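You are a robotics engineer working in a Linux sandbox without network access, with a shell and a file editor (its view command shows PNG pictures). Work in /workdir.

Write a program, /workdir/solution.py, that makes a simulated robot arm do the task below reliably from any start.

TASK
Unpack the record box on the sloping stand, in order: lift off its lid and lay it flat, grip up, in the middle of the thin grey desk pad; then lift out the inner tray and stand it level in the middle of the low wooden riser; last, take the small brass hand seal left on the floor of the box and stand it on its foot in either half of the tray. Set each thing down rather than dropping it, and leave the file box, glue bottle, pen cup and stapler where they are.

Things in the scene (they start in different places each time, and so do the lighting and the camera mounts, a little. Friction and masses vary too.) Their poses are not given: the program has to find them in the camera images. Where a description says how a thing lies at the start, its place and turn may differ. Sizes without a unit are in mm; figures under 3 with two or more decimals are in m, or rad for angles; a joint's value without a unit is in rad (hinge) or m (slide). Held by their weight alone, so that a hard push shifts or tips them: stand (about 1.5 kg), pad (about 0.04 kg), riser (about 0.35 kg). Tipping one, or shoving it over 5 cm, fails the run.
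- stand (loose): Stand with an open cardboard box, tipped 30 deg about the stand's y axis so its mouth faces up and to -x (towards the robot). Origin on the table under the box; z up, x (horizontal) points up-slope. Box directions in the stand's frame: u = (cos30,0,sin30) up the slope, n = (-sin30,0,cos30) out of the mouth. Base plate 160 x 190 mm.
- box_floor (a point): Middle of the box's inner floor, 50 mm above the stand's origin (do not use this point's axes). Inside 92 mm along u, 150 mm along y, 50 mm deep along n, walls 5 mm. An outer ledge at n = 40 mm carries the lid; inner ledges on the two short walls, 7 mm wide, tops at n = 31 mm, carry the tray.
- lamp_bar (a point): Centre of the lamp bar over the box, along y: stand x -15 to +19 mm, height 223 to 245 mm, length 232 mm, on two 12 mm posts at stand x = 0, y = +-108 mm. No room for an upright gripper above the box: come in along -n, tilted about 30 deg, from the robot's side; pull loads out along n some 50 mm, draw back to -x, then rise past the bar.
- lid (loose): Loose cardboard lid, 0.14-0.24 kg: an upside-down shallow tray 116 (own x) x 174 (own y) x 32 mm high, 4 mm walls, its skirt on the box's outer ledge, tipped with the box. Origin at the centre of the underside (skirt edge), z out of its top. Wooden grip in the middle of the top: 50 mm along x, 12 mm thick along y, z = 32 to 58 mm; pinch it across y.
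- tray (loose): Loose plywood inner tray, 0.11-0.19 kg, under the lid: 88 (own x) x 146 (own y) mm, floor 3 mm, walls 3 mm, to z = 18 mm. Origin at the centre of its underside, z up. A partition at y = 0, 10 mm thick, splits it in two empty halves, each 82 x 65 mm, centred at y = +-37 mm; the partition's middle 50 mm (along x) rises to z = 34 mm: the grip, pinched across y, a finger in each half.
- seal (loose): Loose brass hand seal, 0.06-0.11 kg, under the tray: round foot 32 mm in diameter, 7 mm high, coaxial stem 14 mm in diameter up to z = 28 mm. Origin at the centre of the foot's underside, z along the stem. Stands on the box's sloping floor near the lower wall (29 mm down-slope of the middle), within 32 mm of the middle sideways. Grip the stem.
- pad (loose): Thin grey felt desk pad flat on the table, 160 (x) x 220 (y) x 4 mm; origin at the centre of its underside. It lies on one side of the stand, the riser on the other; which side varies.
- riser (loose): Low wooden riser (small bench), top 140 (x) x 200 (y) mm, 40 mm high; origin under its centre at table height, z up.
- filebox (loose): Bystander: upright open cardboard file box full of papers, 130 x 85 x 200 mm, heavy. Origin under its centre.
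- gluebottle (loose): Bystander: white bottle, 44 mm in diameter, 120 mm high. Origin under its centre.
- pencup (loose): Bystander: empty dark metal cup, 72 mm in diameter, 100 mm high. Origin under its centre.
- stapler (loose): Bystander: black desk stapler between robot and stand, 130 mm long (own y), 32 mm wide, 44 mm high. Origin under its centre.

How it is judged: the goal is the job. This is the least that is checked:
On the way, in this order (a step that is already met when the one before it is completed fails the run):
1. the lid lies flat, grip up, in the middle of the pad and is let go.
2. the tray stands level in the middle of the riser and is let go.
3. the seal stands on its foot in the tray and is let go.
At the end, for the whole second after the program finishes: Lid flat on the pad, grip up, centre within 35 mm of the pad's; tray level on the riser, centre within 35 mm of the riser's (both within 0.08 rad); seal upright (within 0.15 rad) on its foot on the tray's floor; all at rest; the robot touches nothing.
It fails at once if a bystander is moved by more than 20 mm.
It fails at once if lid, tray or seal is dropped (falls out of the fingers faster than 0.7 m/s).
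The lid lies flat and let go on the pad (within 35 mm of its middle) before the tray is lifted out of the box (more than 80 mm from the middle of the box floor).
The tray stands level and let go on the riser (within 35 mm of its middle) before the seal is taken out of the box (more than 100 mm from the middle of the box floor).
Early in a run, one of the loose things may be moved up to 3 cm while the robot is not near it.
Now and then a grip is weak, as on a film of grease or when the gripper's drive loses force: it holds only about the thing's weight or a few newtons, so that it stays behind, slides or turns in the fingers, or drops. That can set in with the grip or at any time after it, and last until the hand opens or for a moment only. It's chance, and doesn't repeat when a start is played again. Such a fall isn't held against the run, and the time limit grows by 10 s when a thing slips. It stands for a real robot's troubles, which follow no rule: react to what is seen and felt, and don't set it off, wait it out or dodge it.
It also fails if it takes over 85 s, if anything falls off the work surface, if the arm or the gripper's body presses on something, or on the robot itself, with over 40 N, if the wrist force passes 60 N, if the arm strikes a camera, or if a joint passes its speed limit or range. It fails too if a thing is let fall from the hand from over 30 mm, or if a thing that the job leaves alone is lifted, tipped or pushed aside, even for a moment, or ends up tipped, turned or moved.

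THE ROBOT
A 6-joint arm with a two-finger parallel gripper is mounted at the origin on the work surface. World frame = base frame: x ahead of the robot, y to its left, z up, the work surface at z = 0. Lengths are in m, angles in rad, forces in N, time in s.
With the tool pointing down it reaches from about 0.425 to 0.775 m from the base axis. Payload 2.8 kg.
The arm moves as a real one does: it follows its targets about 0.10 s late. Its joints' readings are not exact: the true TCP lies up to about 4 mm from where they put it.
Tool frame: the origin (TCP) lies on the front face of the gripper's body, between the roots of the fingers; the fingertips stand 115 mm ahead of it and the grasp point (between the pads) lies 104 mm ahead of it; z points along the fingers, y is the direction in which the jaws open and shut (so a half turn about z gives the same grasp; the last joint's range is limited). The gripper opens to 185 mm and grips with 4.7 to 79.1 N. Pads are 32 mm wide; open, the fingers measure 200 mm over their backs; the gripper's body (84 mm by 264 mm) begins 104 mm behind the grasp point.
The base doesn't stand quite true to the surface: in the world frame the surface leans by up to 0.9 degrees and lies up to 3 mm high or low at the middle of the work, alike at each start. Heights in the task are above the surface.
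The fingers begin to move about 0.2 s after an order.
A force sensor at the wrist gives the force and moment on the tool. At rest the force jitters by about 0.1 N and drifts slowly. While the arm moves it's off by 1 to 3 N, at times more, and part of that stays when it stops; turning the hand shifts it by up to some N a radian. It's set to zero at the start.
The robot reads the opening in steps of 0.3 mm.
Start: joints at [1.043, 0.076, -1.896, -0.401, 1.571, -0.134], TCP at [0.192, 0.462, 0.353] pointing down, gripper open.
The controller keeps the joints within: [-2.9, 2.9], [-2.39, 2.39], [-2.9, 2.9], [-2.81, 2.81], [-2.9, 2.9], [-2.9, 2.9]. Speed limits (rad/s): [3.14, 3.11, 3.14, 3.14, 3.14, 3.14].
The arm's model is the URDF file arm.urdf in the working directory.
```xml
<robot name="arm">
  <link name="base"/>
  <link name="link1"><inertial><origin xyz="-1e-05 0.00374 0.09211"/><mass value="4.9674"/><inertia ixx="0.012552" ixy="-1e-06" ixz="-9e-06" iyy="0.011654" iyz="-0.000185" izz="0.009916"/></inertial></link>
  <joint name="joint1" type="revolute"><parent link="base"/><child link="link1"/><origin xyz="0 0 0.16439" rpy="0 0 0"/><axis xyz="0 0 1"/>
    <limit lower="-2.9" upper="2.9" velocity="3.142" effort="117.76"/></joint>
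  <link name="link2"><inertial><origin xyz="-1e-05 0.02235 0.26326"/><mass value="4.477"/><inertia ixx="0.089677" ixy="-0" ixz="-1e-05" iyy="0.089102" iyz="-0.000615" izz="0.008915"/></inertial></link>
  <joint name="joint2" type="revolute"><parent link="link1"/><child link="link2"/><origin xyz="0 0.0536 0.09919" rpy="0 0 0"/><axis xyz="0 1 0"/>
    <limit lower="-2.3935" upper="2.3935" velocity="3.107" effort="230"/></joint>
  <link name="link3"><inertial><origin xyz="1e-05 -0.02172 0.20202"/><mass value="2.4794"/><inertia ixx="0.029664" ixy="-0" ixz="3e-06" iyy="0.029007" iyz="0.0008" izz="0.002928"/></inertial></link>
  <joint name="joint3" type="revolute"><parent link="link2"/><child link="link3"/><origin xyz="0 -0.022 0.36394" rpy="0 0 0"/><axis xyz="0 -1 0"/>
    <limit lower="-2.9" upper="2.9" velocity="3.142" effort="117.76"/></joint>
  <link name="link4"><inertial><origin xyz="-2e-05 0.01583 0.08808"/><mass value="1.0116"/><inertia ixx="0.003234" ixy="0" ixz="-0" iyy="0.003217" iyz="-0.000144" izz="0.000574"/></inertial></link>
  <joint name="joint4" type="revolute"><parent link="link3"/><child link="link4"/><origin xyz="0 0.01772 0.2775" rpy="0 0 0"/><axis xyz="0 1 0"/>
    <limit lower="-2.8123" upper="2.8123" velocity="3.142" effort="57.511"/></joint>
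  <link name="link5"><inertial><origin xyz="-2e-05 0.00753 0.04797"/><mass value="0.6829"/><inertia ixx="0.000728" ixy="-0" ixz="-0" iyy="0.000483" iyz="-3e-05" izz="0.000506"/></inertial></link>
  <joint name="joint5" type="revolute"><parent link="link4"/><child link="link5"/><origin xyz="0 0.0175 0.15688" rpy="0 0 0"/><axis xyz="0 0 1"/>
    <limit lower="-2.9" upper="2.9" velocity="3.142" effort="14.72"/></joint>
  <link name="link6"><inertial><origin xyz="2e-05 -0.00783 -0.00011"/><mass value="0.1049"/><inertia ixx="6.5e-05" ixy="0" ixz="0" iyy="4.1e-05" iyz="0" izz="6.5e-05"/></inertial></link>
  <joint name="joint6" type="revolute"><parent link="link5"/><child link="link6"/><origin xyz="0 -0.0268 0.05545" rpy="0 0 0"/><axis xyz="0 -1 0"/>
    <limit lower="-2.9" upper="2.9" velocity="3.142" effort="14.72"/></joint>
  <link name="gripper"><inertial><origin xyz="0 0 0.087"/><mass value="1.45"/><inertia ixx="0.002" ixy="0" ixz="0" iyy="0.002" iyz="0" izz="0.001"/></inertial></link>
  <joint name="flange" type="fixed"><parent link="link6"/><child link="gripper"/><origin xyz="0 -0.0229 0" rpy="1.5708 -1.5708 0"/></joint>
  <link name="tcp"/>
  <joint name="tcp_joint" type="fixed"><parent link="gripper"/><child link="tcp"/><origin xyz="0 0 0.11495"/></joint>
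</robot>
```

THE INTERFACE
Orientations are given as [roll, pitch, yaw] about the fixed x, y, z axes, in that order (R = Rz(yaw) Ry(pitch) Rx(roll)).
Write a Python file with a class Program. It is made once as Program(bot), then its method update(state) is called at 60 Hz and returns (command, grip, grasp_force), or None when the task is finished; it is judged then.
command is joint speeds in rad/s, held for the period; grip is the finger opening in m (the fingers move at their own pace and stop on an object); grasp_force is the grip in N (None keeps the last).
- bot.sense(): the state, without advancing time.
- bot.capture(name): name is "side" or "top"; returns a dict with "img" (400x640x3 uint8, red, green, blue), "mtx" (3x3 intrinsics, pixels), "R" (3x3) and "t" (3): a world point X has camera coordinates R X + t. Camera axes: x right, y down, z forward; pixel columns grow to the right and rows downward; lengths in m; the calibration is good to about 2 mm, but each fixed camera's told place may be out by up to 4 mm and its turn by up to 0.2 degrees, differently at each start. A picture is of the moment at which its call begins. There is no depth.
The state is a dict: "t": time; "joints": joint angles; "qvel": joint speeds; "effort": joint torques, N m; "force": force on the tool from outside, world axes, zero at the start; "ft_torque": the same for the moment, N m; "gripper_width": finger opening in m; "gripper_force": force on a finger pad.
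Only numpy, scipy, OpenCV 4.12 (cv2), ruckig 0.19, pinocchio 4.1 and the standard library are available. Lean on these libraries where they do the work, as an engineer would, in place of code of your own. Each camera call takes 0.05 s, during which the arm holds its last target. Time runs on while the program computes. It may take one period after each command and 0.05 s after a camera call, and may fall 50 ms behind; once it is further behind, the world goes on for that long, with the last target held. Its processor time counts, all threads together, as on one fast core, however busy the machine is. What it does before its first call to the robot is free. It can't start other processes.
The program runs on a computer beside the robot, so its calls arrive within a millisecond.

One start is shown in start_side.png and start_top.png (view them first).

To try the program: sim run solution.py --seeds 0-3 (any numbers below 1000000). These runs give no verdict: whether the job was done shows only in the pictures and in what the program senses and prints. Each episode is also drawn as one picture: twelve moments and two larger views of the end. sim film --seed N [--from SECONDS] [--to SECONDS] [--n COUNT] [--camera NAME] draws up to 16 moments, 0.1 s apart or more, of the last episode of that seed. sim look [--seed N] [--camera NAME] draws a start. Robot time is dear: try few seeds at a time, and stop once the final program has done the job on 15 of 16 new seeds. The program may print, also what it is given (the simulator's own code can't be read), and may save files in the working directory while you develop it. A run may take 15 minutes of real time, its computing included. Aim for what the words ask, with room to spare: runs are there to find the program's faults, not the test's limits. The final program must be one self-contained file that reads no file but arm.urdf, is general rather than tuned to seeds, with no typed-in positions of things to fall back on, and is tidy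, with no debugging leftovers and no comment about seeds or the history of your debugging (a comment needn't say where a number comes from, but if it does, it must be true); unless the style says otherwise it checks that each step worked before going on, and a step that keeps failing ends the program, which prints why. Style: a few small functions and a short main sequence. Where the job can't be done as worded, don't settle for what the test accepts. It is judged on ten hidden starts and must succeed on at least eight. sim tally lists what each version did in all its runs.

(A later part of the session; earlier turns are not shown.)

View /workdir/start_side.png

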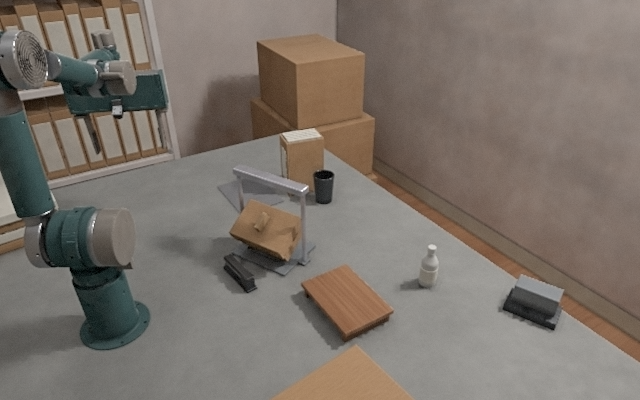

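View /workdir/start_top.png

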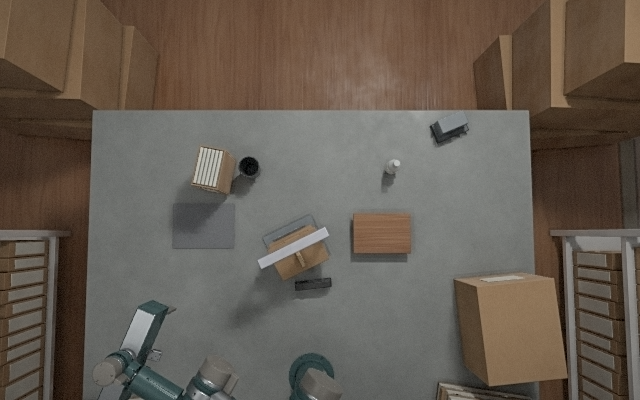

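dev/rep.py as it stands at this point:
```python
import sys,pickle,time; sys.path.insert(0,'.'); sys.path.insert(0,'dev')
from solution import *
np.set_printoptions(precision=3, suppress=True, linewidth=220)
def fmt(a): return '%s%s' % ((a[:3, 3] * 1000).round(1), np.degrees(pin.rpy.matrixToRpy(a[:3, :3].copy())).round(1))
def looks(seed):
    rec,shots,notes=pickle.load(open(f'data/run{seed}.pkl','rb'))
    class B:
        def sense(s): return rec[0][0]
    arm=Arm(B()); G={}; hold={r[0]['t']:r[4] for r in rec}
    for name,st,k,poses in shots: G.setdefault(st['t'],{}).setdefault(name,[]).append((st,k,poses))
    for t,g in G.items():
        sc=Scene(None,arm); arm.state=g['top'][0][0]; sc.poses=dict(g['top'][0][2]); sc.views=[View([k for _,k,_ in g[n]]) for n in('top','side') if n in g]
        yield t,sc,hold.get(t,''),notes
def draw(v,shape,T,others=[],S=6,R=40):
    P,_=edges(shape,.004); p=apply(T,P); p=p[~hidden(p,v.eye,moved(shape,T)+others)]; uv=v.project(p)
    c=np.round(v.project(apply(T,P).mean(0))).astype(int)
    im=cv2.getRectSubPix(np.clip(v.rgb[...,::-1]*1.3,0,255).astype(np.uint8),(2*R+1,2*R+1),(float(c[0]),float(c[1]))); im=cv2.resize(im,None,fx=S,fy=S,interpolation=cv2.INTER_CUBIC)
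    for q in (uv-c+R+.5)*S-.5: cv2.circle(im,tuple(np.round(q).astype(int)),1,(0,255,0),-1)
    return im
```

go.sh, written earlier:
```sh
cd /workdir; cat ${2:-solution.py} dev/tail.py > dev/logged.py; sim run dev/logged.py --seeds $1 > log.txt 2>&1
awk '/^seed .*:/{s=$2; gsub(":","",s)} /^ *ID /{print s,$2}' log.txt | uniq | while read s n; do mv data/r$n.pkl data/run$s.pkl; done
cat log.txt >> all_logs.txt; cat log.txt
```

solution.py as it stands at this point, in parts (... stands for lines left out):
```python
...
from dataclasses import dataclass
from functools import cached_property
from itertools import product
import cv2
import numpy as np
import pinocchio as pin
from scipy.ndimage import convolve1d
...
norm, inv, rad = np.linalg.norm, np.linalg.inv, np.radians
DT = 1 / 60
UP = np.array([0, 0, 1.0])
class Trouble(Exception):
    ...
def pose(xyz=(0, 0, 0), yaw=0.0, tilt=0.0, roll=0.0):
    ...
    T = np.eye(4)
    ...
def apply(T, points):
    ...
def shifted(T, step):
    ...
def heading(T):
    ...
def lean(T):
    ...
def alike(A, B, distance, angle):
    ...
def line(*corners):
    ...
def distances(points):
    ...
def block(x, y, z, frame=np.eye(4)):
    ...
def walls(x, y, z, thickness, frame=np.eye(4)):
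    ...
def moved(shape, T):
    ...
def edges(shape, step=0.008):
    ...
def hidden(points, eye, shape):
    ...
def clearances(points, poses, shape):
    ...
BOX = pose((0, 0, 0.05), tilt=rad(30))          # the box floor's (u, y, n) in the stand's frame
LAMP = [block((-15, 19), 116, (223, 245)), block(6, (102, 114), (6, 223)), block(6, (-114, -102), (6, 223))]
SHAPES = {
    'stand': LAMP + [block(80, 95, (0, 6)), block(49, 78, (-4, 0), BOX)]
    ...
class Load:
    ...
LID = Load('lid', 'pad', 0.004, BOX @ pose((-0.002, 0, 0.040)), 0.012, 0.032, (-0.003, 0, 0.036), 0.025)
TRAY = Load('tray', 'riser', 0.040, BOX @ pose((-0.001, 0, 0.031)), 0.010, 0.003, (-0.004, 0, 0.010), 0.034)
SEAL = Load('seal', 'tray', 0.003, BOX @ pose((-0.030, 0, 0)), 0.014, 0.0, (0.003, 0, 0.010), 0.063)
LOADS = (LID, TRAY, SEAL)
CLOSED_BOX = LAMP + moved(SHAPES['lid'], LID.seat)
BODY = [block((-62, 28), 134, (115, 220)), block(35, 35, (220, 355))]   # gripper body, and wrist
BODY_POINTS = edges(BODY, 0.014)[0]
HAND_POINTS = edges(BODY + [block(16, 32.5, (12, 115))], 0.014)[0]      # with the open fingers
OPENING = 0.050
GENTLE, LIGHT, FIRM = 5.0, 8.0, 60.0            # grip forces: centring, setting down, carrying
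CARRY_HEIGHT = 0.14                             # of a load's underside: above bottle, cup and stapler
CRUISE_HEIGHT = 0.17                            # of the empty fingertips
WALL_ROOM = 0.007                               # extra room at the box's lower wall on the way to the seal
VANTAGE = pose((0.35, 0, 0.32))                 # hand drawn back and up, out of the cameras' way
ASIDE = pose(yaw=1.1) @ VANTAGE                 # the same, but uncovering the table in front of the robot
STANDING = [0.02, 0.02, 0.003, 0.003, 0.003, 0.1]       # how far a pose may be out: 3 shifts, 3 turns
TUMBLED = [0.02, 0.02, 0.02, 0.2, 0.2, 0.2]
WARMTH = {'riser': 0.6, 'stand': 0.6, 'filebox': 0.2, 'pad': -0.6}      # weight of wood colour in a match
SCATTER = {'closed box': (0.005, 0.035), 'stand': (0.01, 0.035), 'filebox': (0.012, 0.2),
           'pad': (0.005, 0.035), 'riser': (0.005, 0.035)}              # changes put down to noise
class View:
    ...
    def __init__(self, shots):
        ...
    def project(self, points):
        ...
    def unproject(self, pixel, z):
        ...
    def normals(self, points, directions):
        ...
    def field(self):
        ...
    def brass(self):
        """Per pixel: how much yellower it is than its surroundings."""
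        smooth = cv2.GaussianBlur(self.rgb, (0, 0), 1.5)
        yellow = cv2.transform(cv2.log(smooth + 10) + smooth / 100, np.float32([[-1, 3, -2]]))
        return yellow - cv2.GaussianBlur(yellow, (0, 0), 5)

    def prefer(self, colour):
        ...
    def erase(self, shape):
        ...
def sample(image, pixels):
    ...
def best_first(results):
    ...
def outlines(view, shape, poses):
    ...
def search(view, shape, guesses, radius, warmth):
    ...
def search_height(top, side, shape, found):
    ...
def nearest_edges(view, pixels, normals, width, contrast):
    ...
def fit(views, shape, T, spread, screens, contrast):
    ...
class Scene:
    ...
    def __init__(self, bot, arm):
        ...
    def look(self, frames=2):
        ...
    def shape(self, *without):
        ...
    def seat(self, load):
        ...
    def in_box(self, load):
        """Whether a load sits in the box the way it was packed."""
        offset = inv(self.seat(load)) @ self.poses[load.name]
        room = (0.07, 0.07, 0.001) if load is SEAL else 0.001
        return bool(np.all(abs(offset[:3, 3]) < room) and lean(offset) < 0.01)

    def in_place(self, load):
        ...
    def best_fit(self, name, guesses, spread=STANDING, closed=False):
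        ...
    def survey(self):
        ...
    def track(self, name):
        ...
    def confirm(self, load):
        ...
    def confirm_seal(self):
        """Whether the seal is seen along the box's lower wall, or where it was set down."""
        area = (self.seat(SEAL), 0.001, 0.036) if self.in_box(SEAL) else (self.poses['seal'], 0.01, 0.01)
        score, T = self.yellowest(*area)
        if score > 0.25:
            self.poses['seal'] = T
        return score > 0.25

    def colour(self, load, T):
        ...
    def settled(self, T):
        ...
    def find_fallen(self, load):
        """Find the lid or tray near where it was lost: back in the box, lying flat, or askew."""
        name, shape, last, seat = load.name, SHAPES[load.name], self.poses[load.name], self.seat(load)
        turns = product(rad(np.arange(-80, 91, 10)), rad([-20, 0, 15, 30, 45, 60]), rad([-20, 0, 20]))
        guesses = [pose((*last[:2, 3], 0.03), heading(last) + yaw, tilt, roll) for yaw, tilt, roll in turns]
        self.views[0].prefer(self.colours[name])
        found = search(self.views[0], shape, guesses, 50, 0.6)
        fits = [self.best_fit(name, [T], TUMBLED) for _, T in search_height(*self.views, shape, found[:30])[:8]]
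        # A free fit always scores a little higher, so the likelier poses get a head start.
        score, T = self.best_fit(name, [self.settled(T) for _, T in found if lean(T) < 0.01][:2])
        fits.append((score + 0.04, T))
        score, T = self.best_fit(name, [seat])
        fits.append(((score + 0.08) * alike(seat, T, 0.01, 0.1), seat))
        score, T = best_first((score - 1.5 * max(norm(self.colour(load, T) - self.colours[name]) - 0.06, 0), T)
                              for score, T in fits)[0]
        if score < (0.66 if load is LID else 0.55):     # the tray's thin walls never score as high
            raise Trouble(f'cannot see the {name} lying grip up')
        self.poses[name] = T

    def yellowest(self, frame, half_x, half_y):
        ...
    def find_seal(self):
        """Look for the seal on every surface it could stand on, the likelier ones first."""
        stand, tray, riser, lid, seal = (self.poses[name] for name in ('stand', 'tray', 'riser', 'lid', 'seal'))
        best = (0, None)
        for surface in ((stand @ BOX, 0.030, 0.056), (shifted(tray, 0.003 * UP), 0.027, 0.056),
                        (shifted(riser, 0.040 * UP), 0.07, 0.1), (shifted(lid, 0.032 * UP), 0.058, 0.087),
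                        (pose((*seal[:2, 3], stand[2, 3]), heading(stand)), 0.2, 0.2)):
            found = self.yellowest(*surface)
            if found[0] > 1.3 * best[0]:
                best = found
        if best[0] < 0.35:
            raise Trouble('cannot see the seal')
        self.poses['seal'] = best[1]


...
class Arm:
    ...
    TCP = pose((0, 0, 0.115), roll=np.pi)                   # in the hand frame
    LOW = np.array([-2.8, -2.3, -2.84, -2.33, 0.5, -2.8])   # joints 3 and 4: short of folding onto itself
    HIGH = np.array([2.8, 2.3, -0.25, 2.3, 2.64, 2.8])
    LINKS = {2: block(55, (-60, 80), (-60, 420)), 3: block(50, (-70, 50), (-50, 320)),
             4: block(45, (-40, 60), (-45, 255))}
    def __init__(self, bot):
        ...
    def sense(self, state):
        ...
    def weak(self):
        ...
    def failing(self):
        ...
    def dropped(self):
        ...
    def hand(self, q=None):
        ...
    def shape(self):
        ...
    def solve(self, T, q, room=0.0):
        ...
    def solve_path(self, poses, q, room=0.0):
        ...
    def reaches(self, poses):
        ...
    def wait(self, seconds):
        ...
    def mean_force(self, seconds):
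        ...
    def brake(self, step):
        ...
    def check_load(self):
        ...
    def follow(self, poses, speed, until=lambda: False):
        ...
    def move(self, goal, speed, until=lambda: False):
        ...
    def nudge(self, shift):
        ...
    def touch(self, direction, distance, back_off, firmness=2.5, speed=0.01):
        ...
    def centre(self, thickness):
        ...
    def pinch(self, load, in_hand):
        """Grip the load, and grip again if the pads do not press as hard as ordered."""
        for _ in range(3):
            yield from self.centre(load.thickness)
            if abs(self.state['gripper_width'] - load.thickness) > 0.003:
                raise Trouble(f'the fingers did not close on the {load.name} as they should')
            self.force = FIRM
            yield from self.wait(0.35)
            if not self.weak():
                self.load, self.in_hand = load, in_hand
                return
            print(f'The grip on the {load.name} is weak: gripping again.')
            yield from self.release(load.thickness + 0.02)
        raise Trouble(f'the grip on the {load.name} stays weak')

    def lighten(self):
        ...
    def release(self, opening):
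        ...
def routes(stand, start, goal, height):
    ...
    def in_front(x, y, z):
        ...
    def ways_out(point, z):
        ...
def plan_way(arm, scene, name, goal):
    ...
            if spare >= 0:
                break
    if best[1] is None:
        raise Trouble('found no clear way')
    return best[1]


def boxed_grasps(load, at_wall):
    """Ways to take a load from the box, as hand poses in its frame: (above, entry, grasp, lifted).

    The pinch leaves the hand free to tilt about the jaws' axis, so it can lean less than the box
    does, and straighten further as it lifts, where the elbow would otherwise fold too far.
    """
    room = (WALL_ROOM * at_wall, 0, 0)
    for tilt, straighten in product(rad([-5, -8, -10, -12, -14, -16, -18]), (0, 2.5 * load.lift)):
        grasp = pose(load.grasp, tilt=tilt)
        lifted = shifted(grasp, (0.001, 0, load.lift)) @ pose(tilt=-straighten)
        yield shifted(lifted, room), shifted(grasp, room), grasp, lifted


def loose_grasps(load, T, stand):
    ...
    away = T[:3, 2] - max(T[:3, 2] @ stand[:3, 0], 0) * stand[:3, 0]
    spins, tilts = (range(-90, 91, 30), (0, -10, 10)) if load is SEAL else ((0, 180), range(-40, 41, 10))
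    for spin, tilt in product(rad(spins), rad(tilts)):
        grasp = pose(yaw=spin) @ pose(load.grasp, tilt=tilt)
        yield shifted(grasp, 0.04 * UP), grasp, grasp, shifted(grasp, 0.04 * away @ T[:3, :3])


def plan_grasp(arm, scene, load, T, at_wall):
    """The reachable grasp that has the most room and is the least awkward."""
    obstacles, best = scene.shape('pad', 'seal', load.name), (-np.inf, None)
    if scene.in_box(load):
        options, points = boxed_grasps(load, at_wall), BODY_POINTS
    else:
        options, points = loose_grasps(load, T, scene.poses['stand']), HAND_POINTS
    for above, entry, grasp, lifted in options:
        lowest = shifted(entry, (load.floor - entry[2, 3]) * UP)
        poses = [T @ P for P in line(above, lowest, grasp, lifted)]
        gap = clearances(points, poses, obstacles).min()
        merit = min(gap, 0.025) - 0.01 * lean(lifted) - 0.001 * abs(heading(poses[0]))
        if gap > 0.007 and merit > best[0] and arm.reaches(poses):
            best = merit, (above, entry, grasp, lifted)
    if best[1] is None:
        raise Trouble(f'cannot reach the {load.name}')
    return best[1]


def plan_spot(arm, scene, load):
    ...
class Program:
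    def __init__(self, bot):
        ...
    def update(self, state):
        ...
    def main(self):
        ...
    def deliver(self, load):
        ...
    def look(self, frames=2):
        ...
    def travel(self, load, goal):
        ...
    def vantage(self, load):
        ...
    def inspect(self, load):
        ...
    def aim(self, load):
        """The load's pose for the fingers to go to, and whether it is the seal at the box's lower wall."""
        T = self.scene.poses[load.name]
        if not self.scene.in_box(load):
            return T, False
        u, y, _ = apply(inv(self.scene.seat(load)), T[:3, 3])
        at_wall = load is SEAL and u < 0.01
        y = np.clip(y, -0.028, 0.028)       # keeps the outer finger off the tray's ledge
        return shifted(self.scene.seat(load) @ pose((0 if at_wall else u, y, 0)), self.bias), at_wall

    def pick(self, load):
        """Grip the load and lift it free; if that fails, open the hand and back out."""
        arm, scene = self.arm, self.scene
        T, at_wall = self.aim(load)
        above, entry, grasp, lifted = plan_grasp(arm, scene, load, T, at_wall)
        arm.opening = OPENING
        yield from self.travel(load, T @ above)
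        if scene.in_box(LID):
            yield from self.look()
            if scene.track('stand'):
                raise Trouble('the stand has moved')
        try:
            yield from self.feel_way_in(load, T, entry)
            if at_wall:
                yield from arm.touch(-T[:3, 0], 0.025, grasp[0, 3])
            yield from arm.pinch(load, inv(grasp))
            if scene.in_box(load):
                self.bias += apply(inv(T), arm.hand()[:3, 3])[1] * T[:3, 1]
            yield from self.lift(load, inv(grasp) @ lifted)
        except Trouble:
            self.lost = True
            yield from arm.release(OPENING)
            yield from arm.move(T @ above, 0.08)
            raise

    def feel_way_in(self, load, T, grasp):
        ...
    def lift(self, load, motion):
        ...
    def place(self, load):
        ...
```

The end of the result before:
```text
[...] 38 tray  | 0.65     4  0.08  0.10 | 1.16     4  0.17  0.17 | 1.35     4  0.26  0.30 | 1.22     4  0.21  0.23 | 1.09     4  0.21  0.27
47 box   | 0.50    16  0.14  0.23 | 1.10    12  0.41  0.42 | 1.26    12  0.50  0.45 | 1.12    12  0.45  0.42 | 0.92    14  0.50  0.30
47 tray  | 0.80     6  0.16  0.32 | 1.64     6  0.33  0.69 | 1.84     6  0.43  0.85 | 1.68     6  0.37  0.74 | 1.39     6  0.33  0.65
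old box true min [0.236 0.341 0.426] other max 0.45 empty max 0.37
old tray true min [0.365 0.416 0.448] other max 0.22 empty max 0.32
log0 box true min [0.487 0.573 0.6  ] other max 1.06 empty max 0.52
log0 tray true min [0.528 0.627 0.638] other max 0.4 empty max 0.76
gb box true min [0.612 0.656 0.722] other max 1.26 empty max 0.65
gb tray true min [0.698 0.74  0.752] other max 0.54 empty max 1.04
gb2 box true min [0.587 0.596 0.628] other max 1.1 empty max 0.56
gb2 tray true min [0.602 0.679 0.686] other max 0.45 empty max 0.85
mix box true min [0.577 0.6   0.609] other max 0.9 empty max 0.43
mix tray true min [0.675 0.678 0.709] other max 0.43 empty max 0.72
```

```bash
cd /workdir && cat > dev/t22.py <<'E'
from rep import *
D=pickle.load(open('data/seal_looks.pkl','rb'))
class B:
    def sense(s): return D[0][5]
arm=Arm(B())
def mk(r,off,lin):
    def f(v):
        s=cv2.GaussianBlur(v.rgb,(0,0),1.5)
        y=cv2.transform(cv2.log(s+off)+s/lin,np.float32([[-r,2+r,-2]]))
        return y-cv2.GaussianBlur(y,(0,0),5)
    return f
for par in [(1,10,100),(0,5,150),(0,10,100),(0.5,5,150),(0.3,5,120),(0,10,70)]:
  R=[]
  for seed,where,t,views,poses,st in D:
        arm.state=st
        sc=Scene(None,arm); sc.views=views; sc.poses=dict(poses)
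        for v in views: v.__dict__['brass']=mk(*par)(v)
        P=poses; seat=sc.seat(SEAL)
        R.append([where=='box',sc.yellowest(seat@pose((.005,0,0)),.005,.056)[0],sc.yellowest(shifted(P['tray'],.003*UP),.027,.056)[0],
          sc.yellowest(shifted(P['riser'],.04*UP),.07,.1)[0],sc.yellowest(shifted(P['lid'],.032*UP),.058,.087)[0],
          sc.yellowest(pose((*seat[:2,3],P['stand'][2,3]),heading(P['stand'])),.2,.2)[0],sc.yellowest(pose((*P['riser'][:2,3],P['stand'][2,3]),heading(P['stand'])),.2,.2)[0]])
  R=np.array(R); b=R[R[:,0]==1,1:]; t=R[R[:,0]==0,1:]
  print(par,'box true',np.sort(b[:,0])[:3],'tray true',np.sort(t[:,1])[:2],'empty box',np.sort(t[:,0])[-2:],'false tray,riser,lid,table,table2',b[:,1:].max(0))
  print('    ratio box',np.sort(b[:,0]/b[:,1:5].max(1))[:3],'ratio tray',np.sort(t[:,1]/t[:,0])[:3])
E
python3 dev/t22.py
```

```text
(1, 10, 100) box true [0.237 0.339 0.486] tray true [0.372 0.425] empty box [0.27  0.319] false tray,riser,lid,table,table2 [0.368 0.39  0.331 0.258 0.183]
    ratio box [0.841 1.087 1.327] ratio tray [1.845 2.281 2.401]
(0, 5, 150) box true [0.441 0.469 0.517] tray true [0.518 0.536] empty box [0.493 0.556] false tray,riser,lid,table,table2 [0.329 0.562 0.439 0.365 0.355]
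    ratio box [1.108 1.149 1.316] ratio tray [1.266 1.359 1.388]
(0, 10, 100) box true [0.448 0.493 0.593] tray true [0.59  0.593] empty box [0.478 0.487] false tray,riser,lid,table,table2 [0.347 0.544 0.537 0.44  0.359]
    ratio box [0.958 0.979 1.164] ratio tray [1.521 1.656 1.77 ]
(0.5, 5, 150) box true [0.346 0.401 0.491] tray true [0.429 0.469] empty box [0.416 0.444] false tray,riser,lid,table,table2 [0.317 0.419 0.357 0.291 0.274]
    ratio box [1.148 1.173 1.521] ratio tray [1.359 1.529 1.593]
(0.3, 5, 120) box true [0.401 0.452 0.551] tray true [0.503 0.529] empty box [0.461 0.495] false tray,riser,lid,table,table2 [0.344 0.487 0.436 0.356 0.319]
    ratio box [1.083 1.1   1.365] ratio tray [1.384 1.554 1.585]
(0, 10, 70) box true [0.502 0.566 0.683] tray true [0.693 0.694] empty box [0.51  0.521] false tray,riser,lid,table,table2 [0.406 0.624 0.672 0.546 0.4  ]
    ratio box [0.88  0.889 1.08 ] ratio tray [1.631 1.838 1.841]
```

```bash
cd /workdir && cp solution.py dev/solution_v14.py && python3 - <<'E'
s=open('solution.py').read()
def rep(a,b):
    global s
    assert s.count(a)==1,(a,s.count(a)); s=s.replace(a,b)
rep("cv2.log(smooth + 10) + smooth / 100, np.float32([[-1, 3, -2]]))","cv2.log(smooth + 5) + smooth / 150, np.float32([[-0.5, 2.5, -2]]))")
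rep('''        area = (self.seat(SEAL), 0.001, 0.036) if self.in_box(SEAL) else (self.poses['seal'], 0.01, 0.01)
        score, T = self.yellowest(*area)
        if score > 0.25:
            self.poses['seal'] = T
        return score > 0.25
''','''        boxed = self.in_box(SEAL)
        area = (self.seat(SEAL), 0.001, 0.036) if boxed else (self.poses['seal'], 0.01, 0.01)
        score, T = self.yellowest(*area)
        if score < (0.15 if boxed else 0.3):    # in the box it may lie in deep shadow
            return False
        self.poses['seal'] = T
        return True
''')
rep("((stand @ BOX, 0.030, 0.056), (shifted","((self.seat(SEAL), 0.001, 0.056), (shifted")
rep("if best[0] < 0.35:","if best[0] < 0.3:")
rep("(0.66 if load is LID else 0.55)","(0.7 if load is LID else 0.55)")
rep("room = (0.07, 0.07, 0.001) if load is SEAL else 0.001","room = (0.002, 0.06, 0.001) if load is SEAL else 0.001")
rep("def boxed_grasps(load, at_wall):","def boxed_grasps(load):")
rep("room = (WALL_ROOM * at_wall, 0, 0)","room = (WALL_ROOM if load is SEAL else 0, 0, 0)")
rep("def plan_grasp(arm, scene, load, T, at_wall):","def plan_grasp(arm, scene, load, T):")
rep("boxed_grasps(load, at_wall), BODY_POINTS","boxed_grasps(load), BODY_POINTS")
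rep('''        """The load's pose for the fingers to go to, and whether it is the seal at the box's lower wall."""
        T = self.scene.poses[load.name]
        if not self.scene.in_box(load):
            return T, False
        u, y, _ = apply(inv(self.scene.seat(load)), T[:3, 3])
        at_wall = load is SEAL and u < 0.01
        y = np.clip(y, -0.028, 0.028)       # keeps the outer finger off the tray's ledge
        return shifted(self.scene.seat(load) @ pose((0 if at_wall else u, y, 0)), self.bias), at_wall
''','''        """The load's pose for the fingers to go to."""
        T, seat = self.scene.poses[load.name], self.scene.seat(load)
        if not self.scene.in_box(load):
            return T
        y = np.clip((inv(seat) @ T)[1, 3], -0.028, 0.028)   # keeps the outer finger off the tray's ledge
        return shifted(seat @ pose((0, y, 0)), self.bias)
''')
rep('''        T, at_wall = self.aim(load)
        above, entry, grasp, lifted = plan_grasp(arm, scene, load, T, at_wall)
''','''        T, boxed = self.aim(load), scene.in_box(load)
        above, entry, grasp, lifted = plan_grasp(arm, scene, load, T)
''')
rep('''            if at_wall:
''','''            if boxed and load is SEAL:      # it rests against the lower wall
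''')
rep('''            if scene.in_box(load):
                self.bias += apply''','''            if boxed:
                self.bias += apply''')
rep("        for _ in range(3):\n            yield from self.centre","        for _ in range(4):\n            yield from self.centre")
open('solution.py','w').write(s)
E
grep -n "at_wall" solution.py; sh dev/go.sh 34,25,30 | grep -v -E " fit |drawn|inplace|colour|grasp|spot"
```

```text
seed 34: ran (50.72 s, 1.97 s of it while the program computed)
  peaks (forces smoothed over 0.04 s; joint_speed as a share of its limit): {'wrist_N': 8.28, 'joint_speed': 0.48}
  printed:
      7.5 touch [ 0.5  0.1 -0.9] 10.370 [0. 0. 0.]
      9.2 NUDGED pad [427.7 442.6   0.5][0.  0.  9.6]
     14.4 touch [-0. -0. -1.] 6.676 [-1.331  0.115  2.279]
     21.7 touch [ 0.5  0.1 -0.9] 7.488 [-1.331  0.115  2.279]
     29.3 touch [-0. -0. -1.] 10.086 [-1.799  0.475  3.003]
     32.4 yellow 0.351 [519.  106.3  36. ][  0.  -29.8   7.9]
     37.0 touch [ 0.5  0.1 -0.9] 8.813 [-1.799  0.475  3.003]
     38.8 touch [-0.9 -0.1 -0.5] 12.055 [-1.601  0.503  2.653]
     46.5 touch [-0. -0. -1.] 12.462 [-1.57   0.279  2.653]
     49.0 yellow 0.494 [ 459.3 -371.1   44.2][ 0.  -0.   3.1]
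    Done: the lid is on the pad, the tray on the riser and the seal in the tray.
    ID 902579
seed 25: ran (52.14 s, 2.58 s of it while the program computed)
  peaks (forces smoothed over 0.04 s; joint_speed as a share of its limit): {'wrist_N': 8.33, 'joint_speed': 0.48}
  printed:
      7.7 touch [ 0.4 -0.3 -0.9] 13.117 [0. 0. 0.]
     16.1 touch [-0. -0. -1.] 12.269 [-0.143 -0.031  0.182]
     19.2 NUDGED pad [ 464.8 -403.4    1.2][-0.   0.  -1.2]
     19.7 NUDGED riser [557.8 342.    1.4][ 0.1 -0.   1.4]
     23.8 touch [ 0.4 -0.3 -0.9] 7.681 [-0.143 -0.031  0.182]
     31.1 touch [-0. -0. -1.] 9.622 [-0.465  0.274  0.949]
     34.1 yellow 0.399 [ 544.2 -108.9   36.7][  0.  -29.6 -32.7]
     38.7 touch [ 0.4 -0.3 -0.9] 8.356 [-0.465  0.274  0.949]
     40.7 touch [-0.7  0.5 -0.5] 13.596 [-0.538  0.321  1.1  ]
     46.7 WEAK seal 5.544 8.000 0.014
     48.0 touch [-0. -0. -1.] 8.910 [-0.446  0.464  1.101]
     50.5 yellow 0.653 [556.9 298.4  50.5][ 0.  -0.   1.4]
    Done: the lid is on the pad, the tray on the riser and the seal in the tray.
    ID 130033
seed 30: ran (49.46 s, 1.96 s of it while the program computed)
  peaks (forces smoothed over 0.04 s; joint_speed as a share of its limit): {'wrist_N': 9.0, 'joint_speed': 0.49}
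  printed:
      7.5 touch [ 0.4  0.2 -0.9] 11.870 [0. 0. 0.]
     14.6 touch [-0. -0. -1.] 12.627 [-0.678 -0.452  1.405]
     17.5 NUDGED riser [368.1 338.2   1. ][-0.1  0.  10.7]
     21.5 touch [ 0.4  0.2 -0.9] 6.855 [-0.678 -0.452  1.405]
    The grip on the tray is weak: gripping again.
     29.4 touch [-0. -0. -1.] 7.153 [-0.937 -0.996  2.247]
     32.4 yellow 0.438 [635.9  45.5  33.7][  0.3 -30.   28.4]
     36.9 touch [ 0.4  0.2 -0.9] 8.275 [-0.937 -0.996  2.247]
     38.3 touch [-0.8 -0.4 -0.5] 7.963 [-0.826 -0.934  2.026]
     45.4 touch [-0. -0. -1.] 13.082 [-0.685 -1.192  2.025]
     47.8 yellow 0.792 [371.1 290.4  48.1][ 0.  -0.  10.7]
    Done: the lid is on the pad, the tray on the riser and the seal in the tray.
    ID 019787
3 run
```

```bash
cd /workdir && sim tally | tail -3; sim --help 2>&1 | head -40; grep -E "fit (pad|riser|stand|filebox)|^seed|NUDG|inplace" log.txt; grep -n -i "shift" all_logs.txt | head
```

```text
version 14, dev/injected.py: 5 runs, on seeds 26,29,31,33-34; peak wrist force 24 N, highest fall 113 mm, largest shift of a thing to be left alone 14 mm
version 15, dev/logged.py: 3 runs, on seeds 25,30,34; peak wrist force 9 N, highest fall 0 mm, largest shift of a thing to be left alone 3 mm
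The program as it stands hasn't run.
usage: sim [-h] {run,look,film,tally} ...

positional arguments:
  {run,look,film,tally}

options:
  -h, --help            show this help message and exit
seed 34: ran (50.72 s, 1.97 s of it while the program computed)
      0.1 fit riser S 0.667 [ 461.5 -410.5   -0.8][ 0.  -0.   3.1]
      0.1 fit stand S 0.627 [540.7 131.5   0.4][0.  0.2 7.9]
      0.1 fit filebox S 0.681 [680.7 342.5   1.1][-0.1 -0.  17.6]
      0.1 fit pad S 0.732 [439.4 429.7   0.5][0.  0.  9.7]
      3.0 fit stand S 0.628 [540.  131.    0.3][0.1 0.5 7.8]
      3.0 fit filebox S 0.673 [681.4 343.3   1.4][-0.1 -0.  17.5]
      3.0 fit pad S 0.744 [439.4 429.5   1.2][0.  0.  9.7]
      5.1 fit stand S 0.649 [539.7 131.1   0.5][0.  0.4 8.1]
      9.2 fit pad S 0.720 [427.7 442.6   1.6][0.  0.  9.6]
      9.2 NUDGED pad [427.7 442.6   0.5][0.  0.  9.6]
     17.0 fit stand S 0.552 [537.2 127.4   1.8][0.1 0.5 7.6]
     17.0 fit filebox S 0.684 [680.9 342.3   1.9][-0.1 -0.  17.5]
     17.0 fit pad S 0.532 [429.  443.2   2.3][0.  0.  9.7]
     17.0 inplace lid [-0.   0.   9.8][-0. -0.  0.]
     17.5 fit stand S 0.555 [537.3 127.4   1.6][0.1 0.5 7.5]
     17.5 fit filebox S 0.677 [680.8 342.4   2. ][-0.1 -0.  17.5]
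     17.5 fit riser S 0.657 [ 462.  -410.9   -1.4][ 0. -0.  3.]
     23.5 fit riser S 0.652 [ 462.  -410.6   -1.4][ 0. -0.  3.]
     31.9 fit stand S 0.586 [537.1 128.    2.3][0.1 0.5 7.4]
     31.9 fit filebox S 0.679 [680.9 342.9   1.8][-0.1 -0.1 17.6]
     31.9 fit riser S 0.637 [ 461.9 -411.5   -1.4][0. 0. 3.]
     31.9 inplace tray [ 0.   0.  42.3][-0.  0.  0.]
     32.4 fit stand S 0.582 [536.9 128.2   2.3][0.  0.3 7.4]
     32.4 fit filebox S 0.674 [680.7 342.    1.9][-0.1 -0.  17.6]
     49.0 fit stand S 0.588 [537.  127.7   2.3][0.  0.4 7.4]
     49.0 fit filebox S 0.679 [681.2 342.5   1.7][-0.1 -0.1 17.4]
     49.0 inplace seal [ 0.  39.5  2.7][ 0. -0.  0.]
seed 25: ran (52.14 s, 2.58 s of it while the program computed)
      0.1 fit riser S 0.826 [571.1 323.5   1.4][ 0.1 -0.   1.5]
      0.1 fit stand S 0.756 [ 555.5 -137.5    1.1][  0.    0.4 -32.7]
      0.1 fit filebox S 0.681 [747.4 307.9   2.8][ -0.    0.  -20.4]
      0.1 fit pad S 0.607 [ 475.5 -404.5    1.2][-0.  0. -3.]
      2.9 fit stand S 0.751 [ 554.4 -136.5    1.2][  0.    0.6 -32.6]
      2.9 fit filebox S 0.685 [747.4 307.9   5.1][ -0.1   0.1 -20.5]
      2.9 fit pad S 0.621 [ 475.2 -403.8    2. ][-0.   0.  -3.2]
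      4.9 fit stand S 0.711 [ 554.7 -136.     0.6][  0.    0.5 -32.7]
      9.3 fit pad S 0.615 [ 475.4 -403.6    2. ][-0.   0.  -3.1]
     19.2 fit stand S 0.675 [ 553.6 -134.4   -0.2][  0.1   0.6 -32.6]
     19.2 fit filebox S 0.690 [746.9 306.4   5.2][ -0.    0.1 -20.3]
     19.2 fit pad S 0.540 [ 464.8 -403.4    2.6][-0.  -0.  -1.2]
     19.2 NUDGED pad [ 464.8 -403.4    1.2][-0.   0.  -1.2]
     19.2 inplace lid [10.7 -0.9  4. ][ 0.  -0.  -1.8]
     19.7 fit stand S 0.672 [ 553.8 -134.2   -0.4][  0.1   0.6 -32.7]
     19.7 fit filebox S 0.685 [746.9 306.7   5.2][ -0.    0.1 -20.3]
     19.7 fit riser S 0.813 [557.8 342.    2.4][ 0.3 -0.   1.4]
     19.7 NUDGED riser [557.8 342.    1.4][ 0.1 -0.   1.4]
     25.6 fit riser S 0.832 [556.9 346.6   2.1][ 0.1 -0.   1.4]
     33.6 fit stand S 0.672 [ 553.5 -134.9    0.8][  0.    0.6 -32.8]
     33.6 fit filebox S 0.689 [746.5 305.8   5.3][ -0.    0.1 -20.3]
     33.6 fit riser S 0.818 [557.7 344.4   2. ][ 0.2 -0.   1.2]
     33.6 inplace tray [ 0.   0.  42.8][-0.1  0.   0. ]
     34.1 fit stand S 0.673 [ 553.3 -134.8    0.6][  0.    0.6 -32.8]
     34.1 fit filebox S 0.679 [746.8 306.4   5.2][ -0.    0.1 -20.3]
     50.5 fit stand S 0.675 [ 553.5 -134.3    0.2][  0.    0.6 -32.8]
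     50.5 fit filebox S 0.687 [746.5 306.    5.3][ -0.    0.1 -20.3]
     50.5 inplace seal [ -2.  -43.5   6.3][ 0. -0.  0.]
seed 30: ran (49.46 s, 1.96 s of it while the program computed)
      0.1 fit riser S 0.836 [387.9 318.6   1. ][-0.1  0.  10.6]
      0.1 fit stand S 0.617 [654.   64.7  -1.8][ 0.3 -0.  28.6]
      0.1 fit filebox S 0.697 [678.9 371.3   1.7][-0.2 -0.  -8.6]
      0.1 fit pad S 0.763 [ 404.2 -343.2    2.3][-0.   0.   8.8]
      3.0 fit stand S 0.617 [655.   66.6  -3.6][ 0.5 -0.  28.2]
      3.0 fit filebox S 0.698 [679.  370.3   2.8][-0.3 -0.  -8.8]
      3.0 fit pad S 0.773 [ 404.6 -342.6    4.6][-0.  0.  9.]
      4.9 fit stand S 0.606 [654.6  65.8  -3.8][ 0.4 -0.1 28.2]
      9.2 fit pad S 0.755 [ 404.3 -342.6    4.4][-0.  0.  9.]
     17.1 fit stand S 0.577 [654.6  64.7  -2.9][ 0.5  0.2 28.5]
     17.1 fit filebox S 0.697 [678.9 370.4   2.7][-0.3 -0.  -8.8]
     17.1 fit pad S 0.828 [ 404.2 -342.4    5.4][-0.   0.   8.9]
     17.1 inplace lid [0.  0.  3.7][ 0. -0.  0.]
     17.5 fit stand S 0.580 [655.1  64.9  -2.8][ 0.4  0.3 28.3]
     17.5 fit filebox S 0.695 [679.  370.4   2.7][-0.3 -0.  -8.7]
     17.5 fit riser S 0.829 [368.1 338.2   2. ][-0.1  0.1 10.7]
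     17.5 NUDGED riser [368.1 338.2   1. ][-0.1  0.  10.7]
     24.6 fit riser S 0.800 [367.5 338.3   1.5][-0.1  0.  10.2]
     31.9 fit stand S 0.590 [651.2  67.7  -1.4][ 0.6  0.2 30. ]
     31.9 fit filebox S 0.699 [678.9 370.1   2.7][-0.3 -0.  -8.9]
     31.9 fit riser S 0.805 [367.8 337.    2.5][-0.1  0.  10.6]
     31.9 inplace tray [-0.  -0.  45.1][ 0.1 -0.   0. ]
     32.4 fit stand S 0.599 [652.7  67.5  -2.4][ 0.6  0.2 29.8]
     32.4 fit filebox S 0.685 [678.7 370.4   2.9][-0.3 -0.  -8.6]
     47.8 fit stand S 0.580 [654.   66.5  -2.3][ 0.3  0.2 26.7]
     47.8 fit filebox S 0.693 [678.9 370.    2.9][-0.3 -0.1 -9. ]
     47.8 inplace seal [ -6.  -47.5   2. ][ 0. -0.  0.]
seed 25 drawn, picture: /workdir/pics/film_111_25.png
seed 30 drawn, picture: /workdir/pics/film_111_30.png
seed 34 drawn, picture: /workdir/pics/film_111_34.png
```

```bash
cd /workdir && cat > dev/t23.py <<'E'
from rep import *
rows=[]
for seed in (34,25,30):
    L=[l for l in looks(seed) if len(l[1].views)==2]
    a=L[1][1].views; b=L[-1][1].views
    r=[]
    for u,v in zip(a,b):
        d=np.clip(128+(v.rgb-u.rgb)*3,0,255).astype(np.uint8)[...,::-1]
        r.append(d)
    rows.append(np.hstack(r))
cv2.imwrite('pics/z.png',np.vstack(rows))
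# pad fits from the old pose and from the search
for seed in (1,7,8,9,10,11,12,13,16,18,22,24,25,30,32,34,38,47):
    for t,sc,hold,notes in looks(seed):
        if 'pad' not in sc.poses or t>22: continue
        for name in ('pad','riser'):
            old=sc.poses[name]
            found=search(sc.views[0],SHAPES[name],[old@pose(yaw=y) for y in rad([-10,-5,0,5,10])],13,WARMTH[name])
            s0,T0=sc.best_fit(name,[old]); s1,T1=sc.best_fit(name,[T for _,T in found[:2]])
            d0,d1=(1000*norm((T-old)[:2,3]) for T in(T0,T1))
            if max(d0,d1)>4.5: print(seed,'%.1f'%t,name,'lid on' if sc.in_place(LID) else '      ','old %.2f %.0f  new %.2f %.0f'%(s0,d0,s1,d1))
E
python3 dev/t23.py
```

View /workdir/pics/z.png

```text
1 3.0 pad        old 0.69 5  new 0.69 5
1 5.2 pad        old 0.61 18  new 0.63 20
1 8.9 pad        old 0.60 18  new 0.60 21
1 17.2 pad lid on old 0.59 10  new 0.68 20
7 5.2 riser        old 0.42 5  new 0.65 24
7 9.3 riser        old 0.41 4  new 0.65 25
7 17.1 riser lid on old 0.42 4  new 0.65 24
7 17.5 pad lid on old 0.79 2  new 0.65 8
7 17.5 riser lid on old 0.39 5  new 0.66 24
8 3.3 pad        old 0.68 18  new 0.70 19
8 5.5 pad        old 0.66 7  new 0.66 7
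8 12.4 pad        old 0.69 7  new 0.69 7
8 15.7 pad        old 0.66 7  new 0.66 7
8 20.0 pad        old 0.66 7  new 0.67 8
9 3.1 pad        old 0.63 17  new 0.65 18
9 5.1 pad        old 0.67 9  new 0.68 9
9 8.9 pad        old 0.72 9  new 0.72 9
9 15.8 pad lid on old 0.66 10  new 0.49 24
9 16.2 pad lid on old 0.65 10  new 0.43 23
10 4.8 riser        old 0.70 14  new 0.79 17
10 9.1 riser        old 0.69 14  new 0.79 17
10 16.4 riser lid on old 0.59 14  new 0.81 17
10 16.9 riser lid on old 0.59 13  new 0.82 17
11 3.4 pad        old 0.52 8  new 0.85 23
12 3.1 pad        old 0.82 5  new 0.84 5
12 5.2 pad        old 0.42 9  new 0.77 25
12 8.9 pad        old 0.50 11  new 0.80 25
12 11.7 pad        old 0.78 5  new 0.82 5
12 14.6 pad        old 0.75 5  new 0.78 5
12 19.0 pad        old 0.74 5  new 0.77 5
13 4.9 riser        old 0.77 24  new 0.80 25
13 11.6 riser        old 0.86 24  new 0.84 25
13 14.2 riser        old 0.76 24  new 0.80 24
13 21.1 riser        old 0.85 24  new 0.85 25
16 5.5 pad        old 0.50 2  new 0.90 30
16 9.4 pad        old 0.50 2  new 0.90 30
18 3.3 riser        old 0.60 14  new 0.67 16
18 5.7 riser        old 0.60 14  new 0.66 16
18 10.0 riser        old 0.59 14  new 0.66 16
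18 17.9 pad lid on old 0.53 3  new 0.58 7
18 17.9 riser lid on old 0.60 14  new 0.66 16
18 18.4 riser lid on old 0.60 14  new 0.67 16
22 5.4 pad        old 0.68 14  new 0.69 15
22 9.5 pad        old 0.69 14  new 0.70 15
22 20.6 pad lid on old 0.68 1  new 0.54 6
24 5.5 pad        old 0.42 4  new 0.82 24
24 9.5 pad        old 0.42 3  new 0.82 24
24 18.6 pad lid on old 0.64 1  new 0.51 25
24 19.1 pad lid on old 0.66 1  new 0.49 24
25 4.9 riser        old 0.84 25  new 0.85 27
25 9.3 riser        old 0.84 25  new 0.83 27
25 19.2 pad lid on old 0.52 1  new 0.54 11
25 19.2 riser lid on old 0.80 23  new 0.82 25
25 19.7 riser lid on old 0.81 23  new 0.81 25
30 3.0 riser        old 0.73 22  new 0.82 28
30 4.9 riser        old 0.60 20  new 0.78 29
30 9.2 riser        old 0.61 20  new 0.77 28
30 17.1 riser lid on old 0.72 22  new 0.82 28
30 17.5 riser lid on old 0.73 22  new 0.83 28
32 3.2 pad        old 0.49 5  new 0.88 29
34 5.1 pad        old 0.67 16  new 0.73 17
34 9.2 pad        old 0.67 16  new 0.72 17
34 17.0 pad lid on old 0.53 1  new 0.45 17
34 17.5 pad lid on old 0.53 1  new 0.44 18
38 5.5 pad        old 0.31 13  new 0.56 27
38 9.7 pad        old 0.32 13  new 0.56 27
47 3.3 riser        old 0.62 11  new 0.77 19
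47 5.3 riser        old 0.51 9  new 0.73 19
47 9.4 riser        old 0.50 10  new 0.76 19
47 17.8 riser lid on old 0.56 11  new 0.76 19
47 18.3 riser lid on old 0.56 11  new 0.76 19
```

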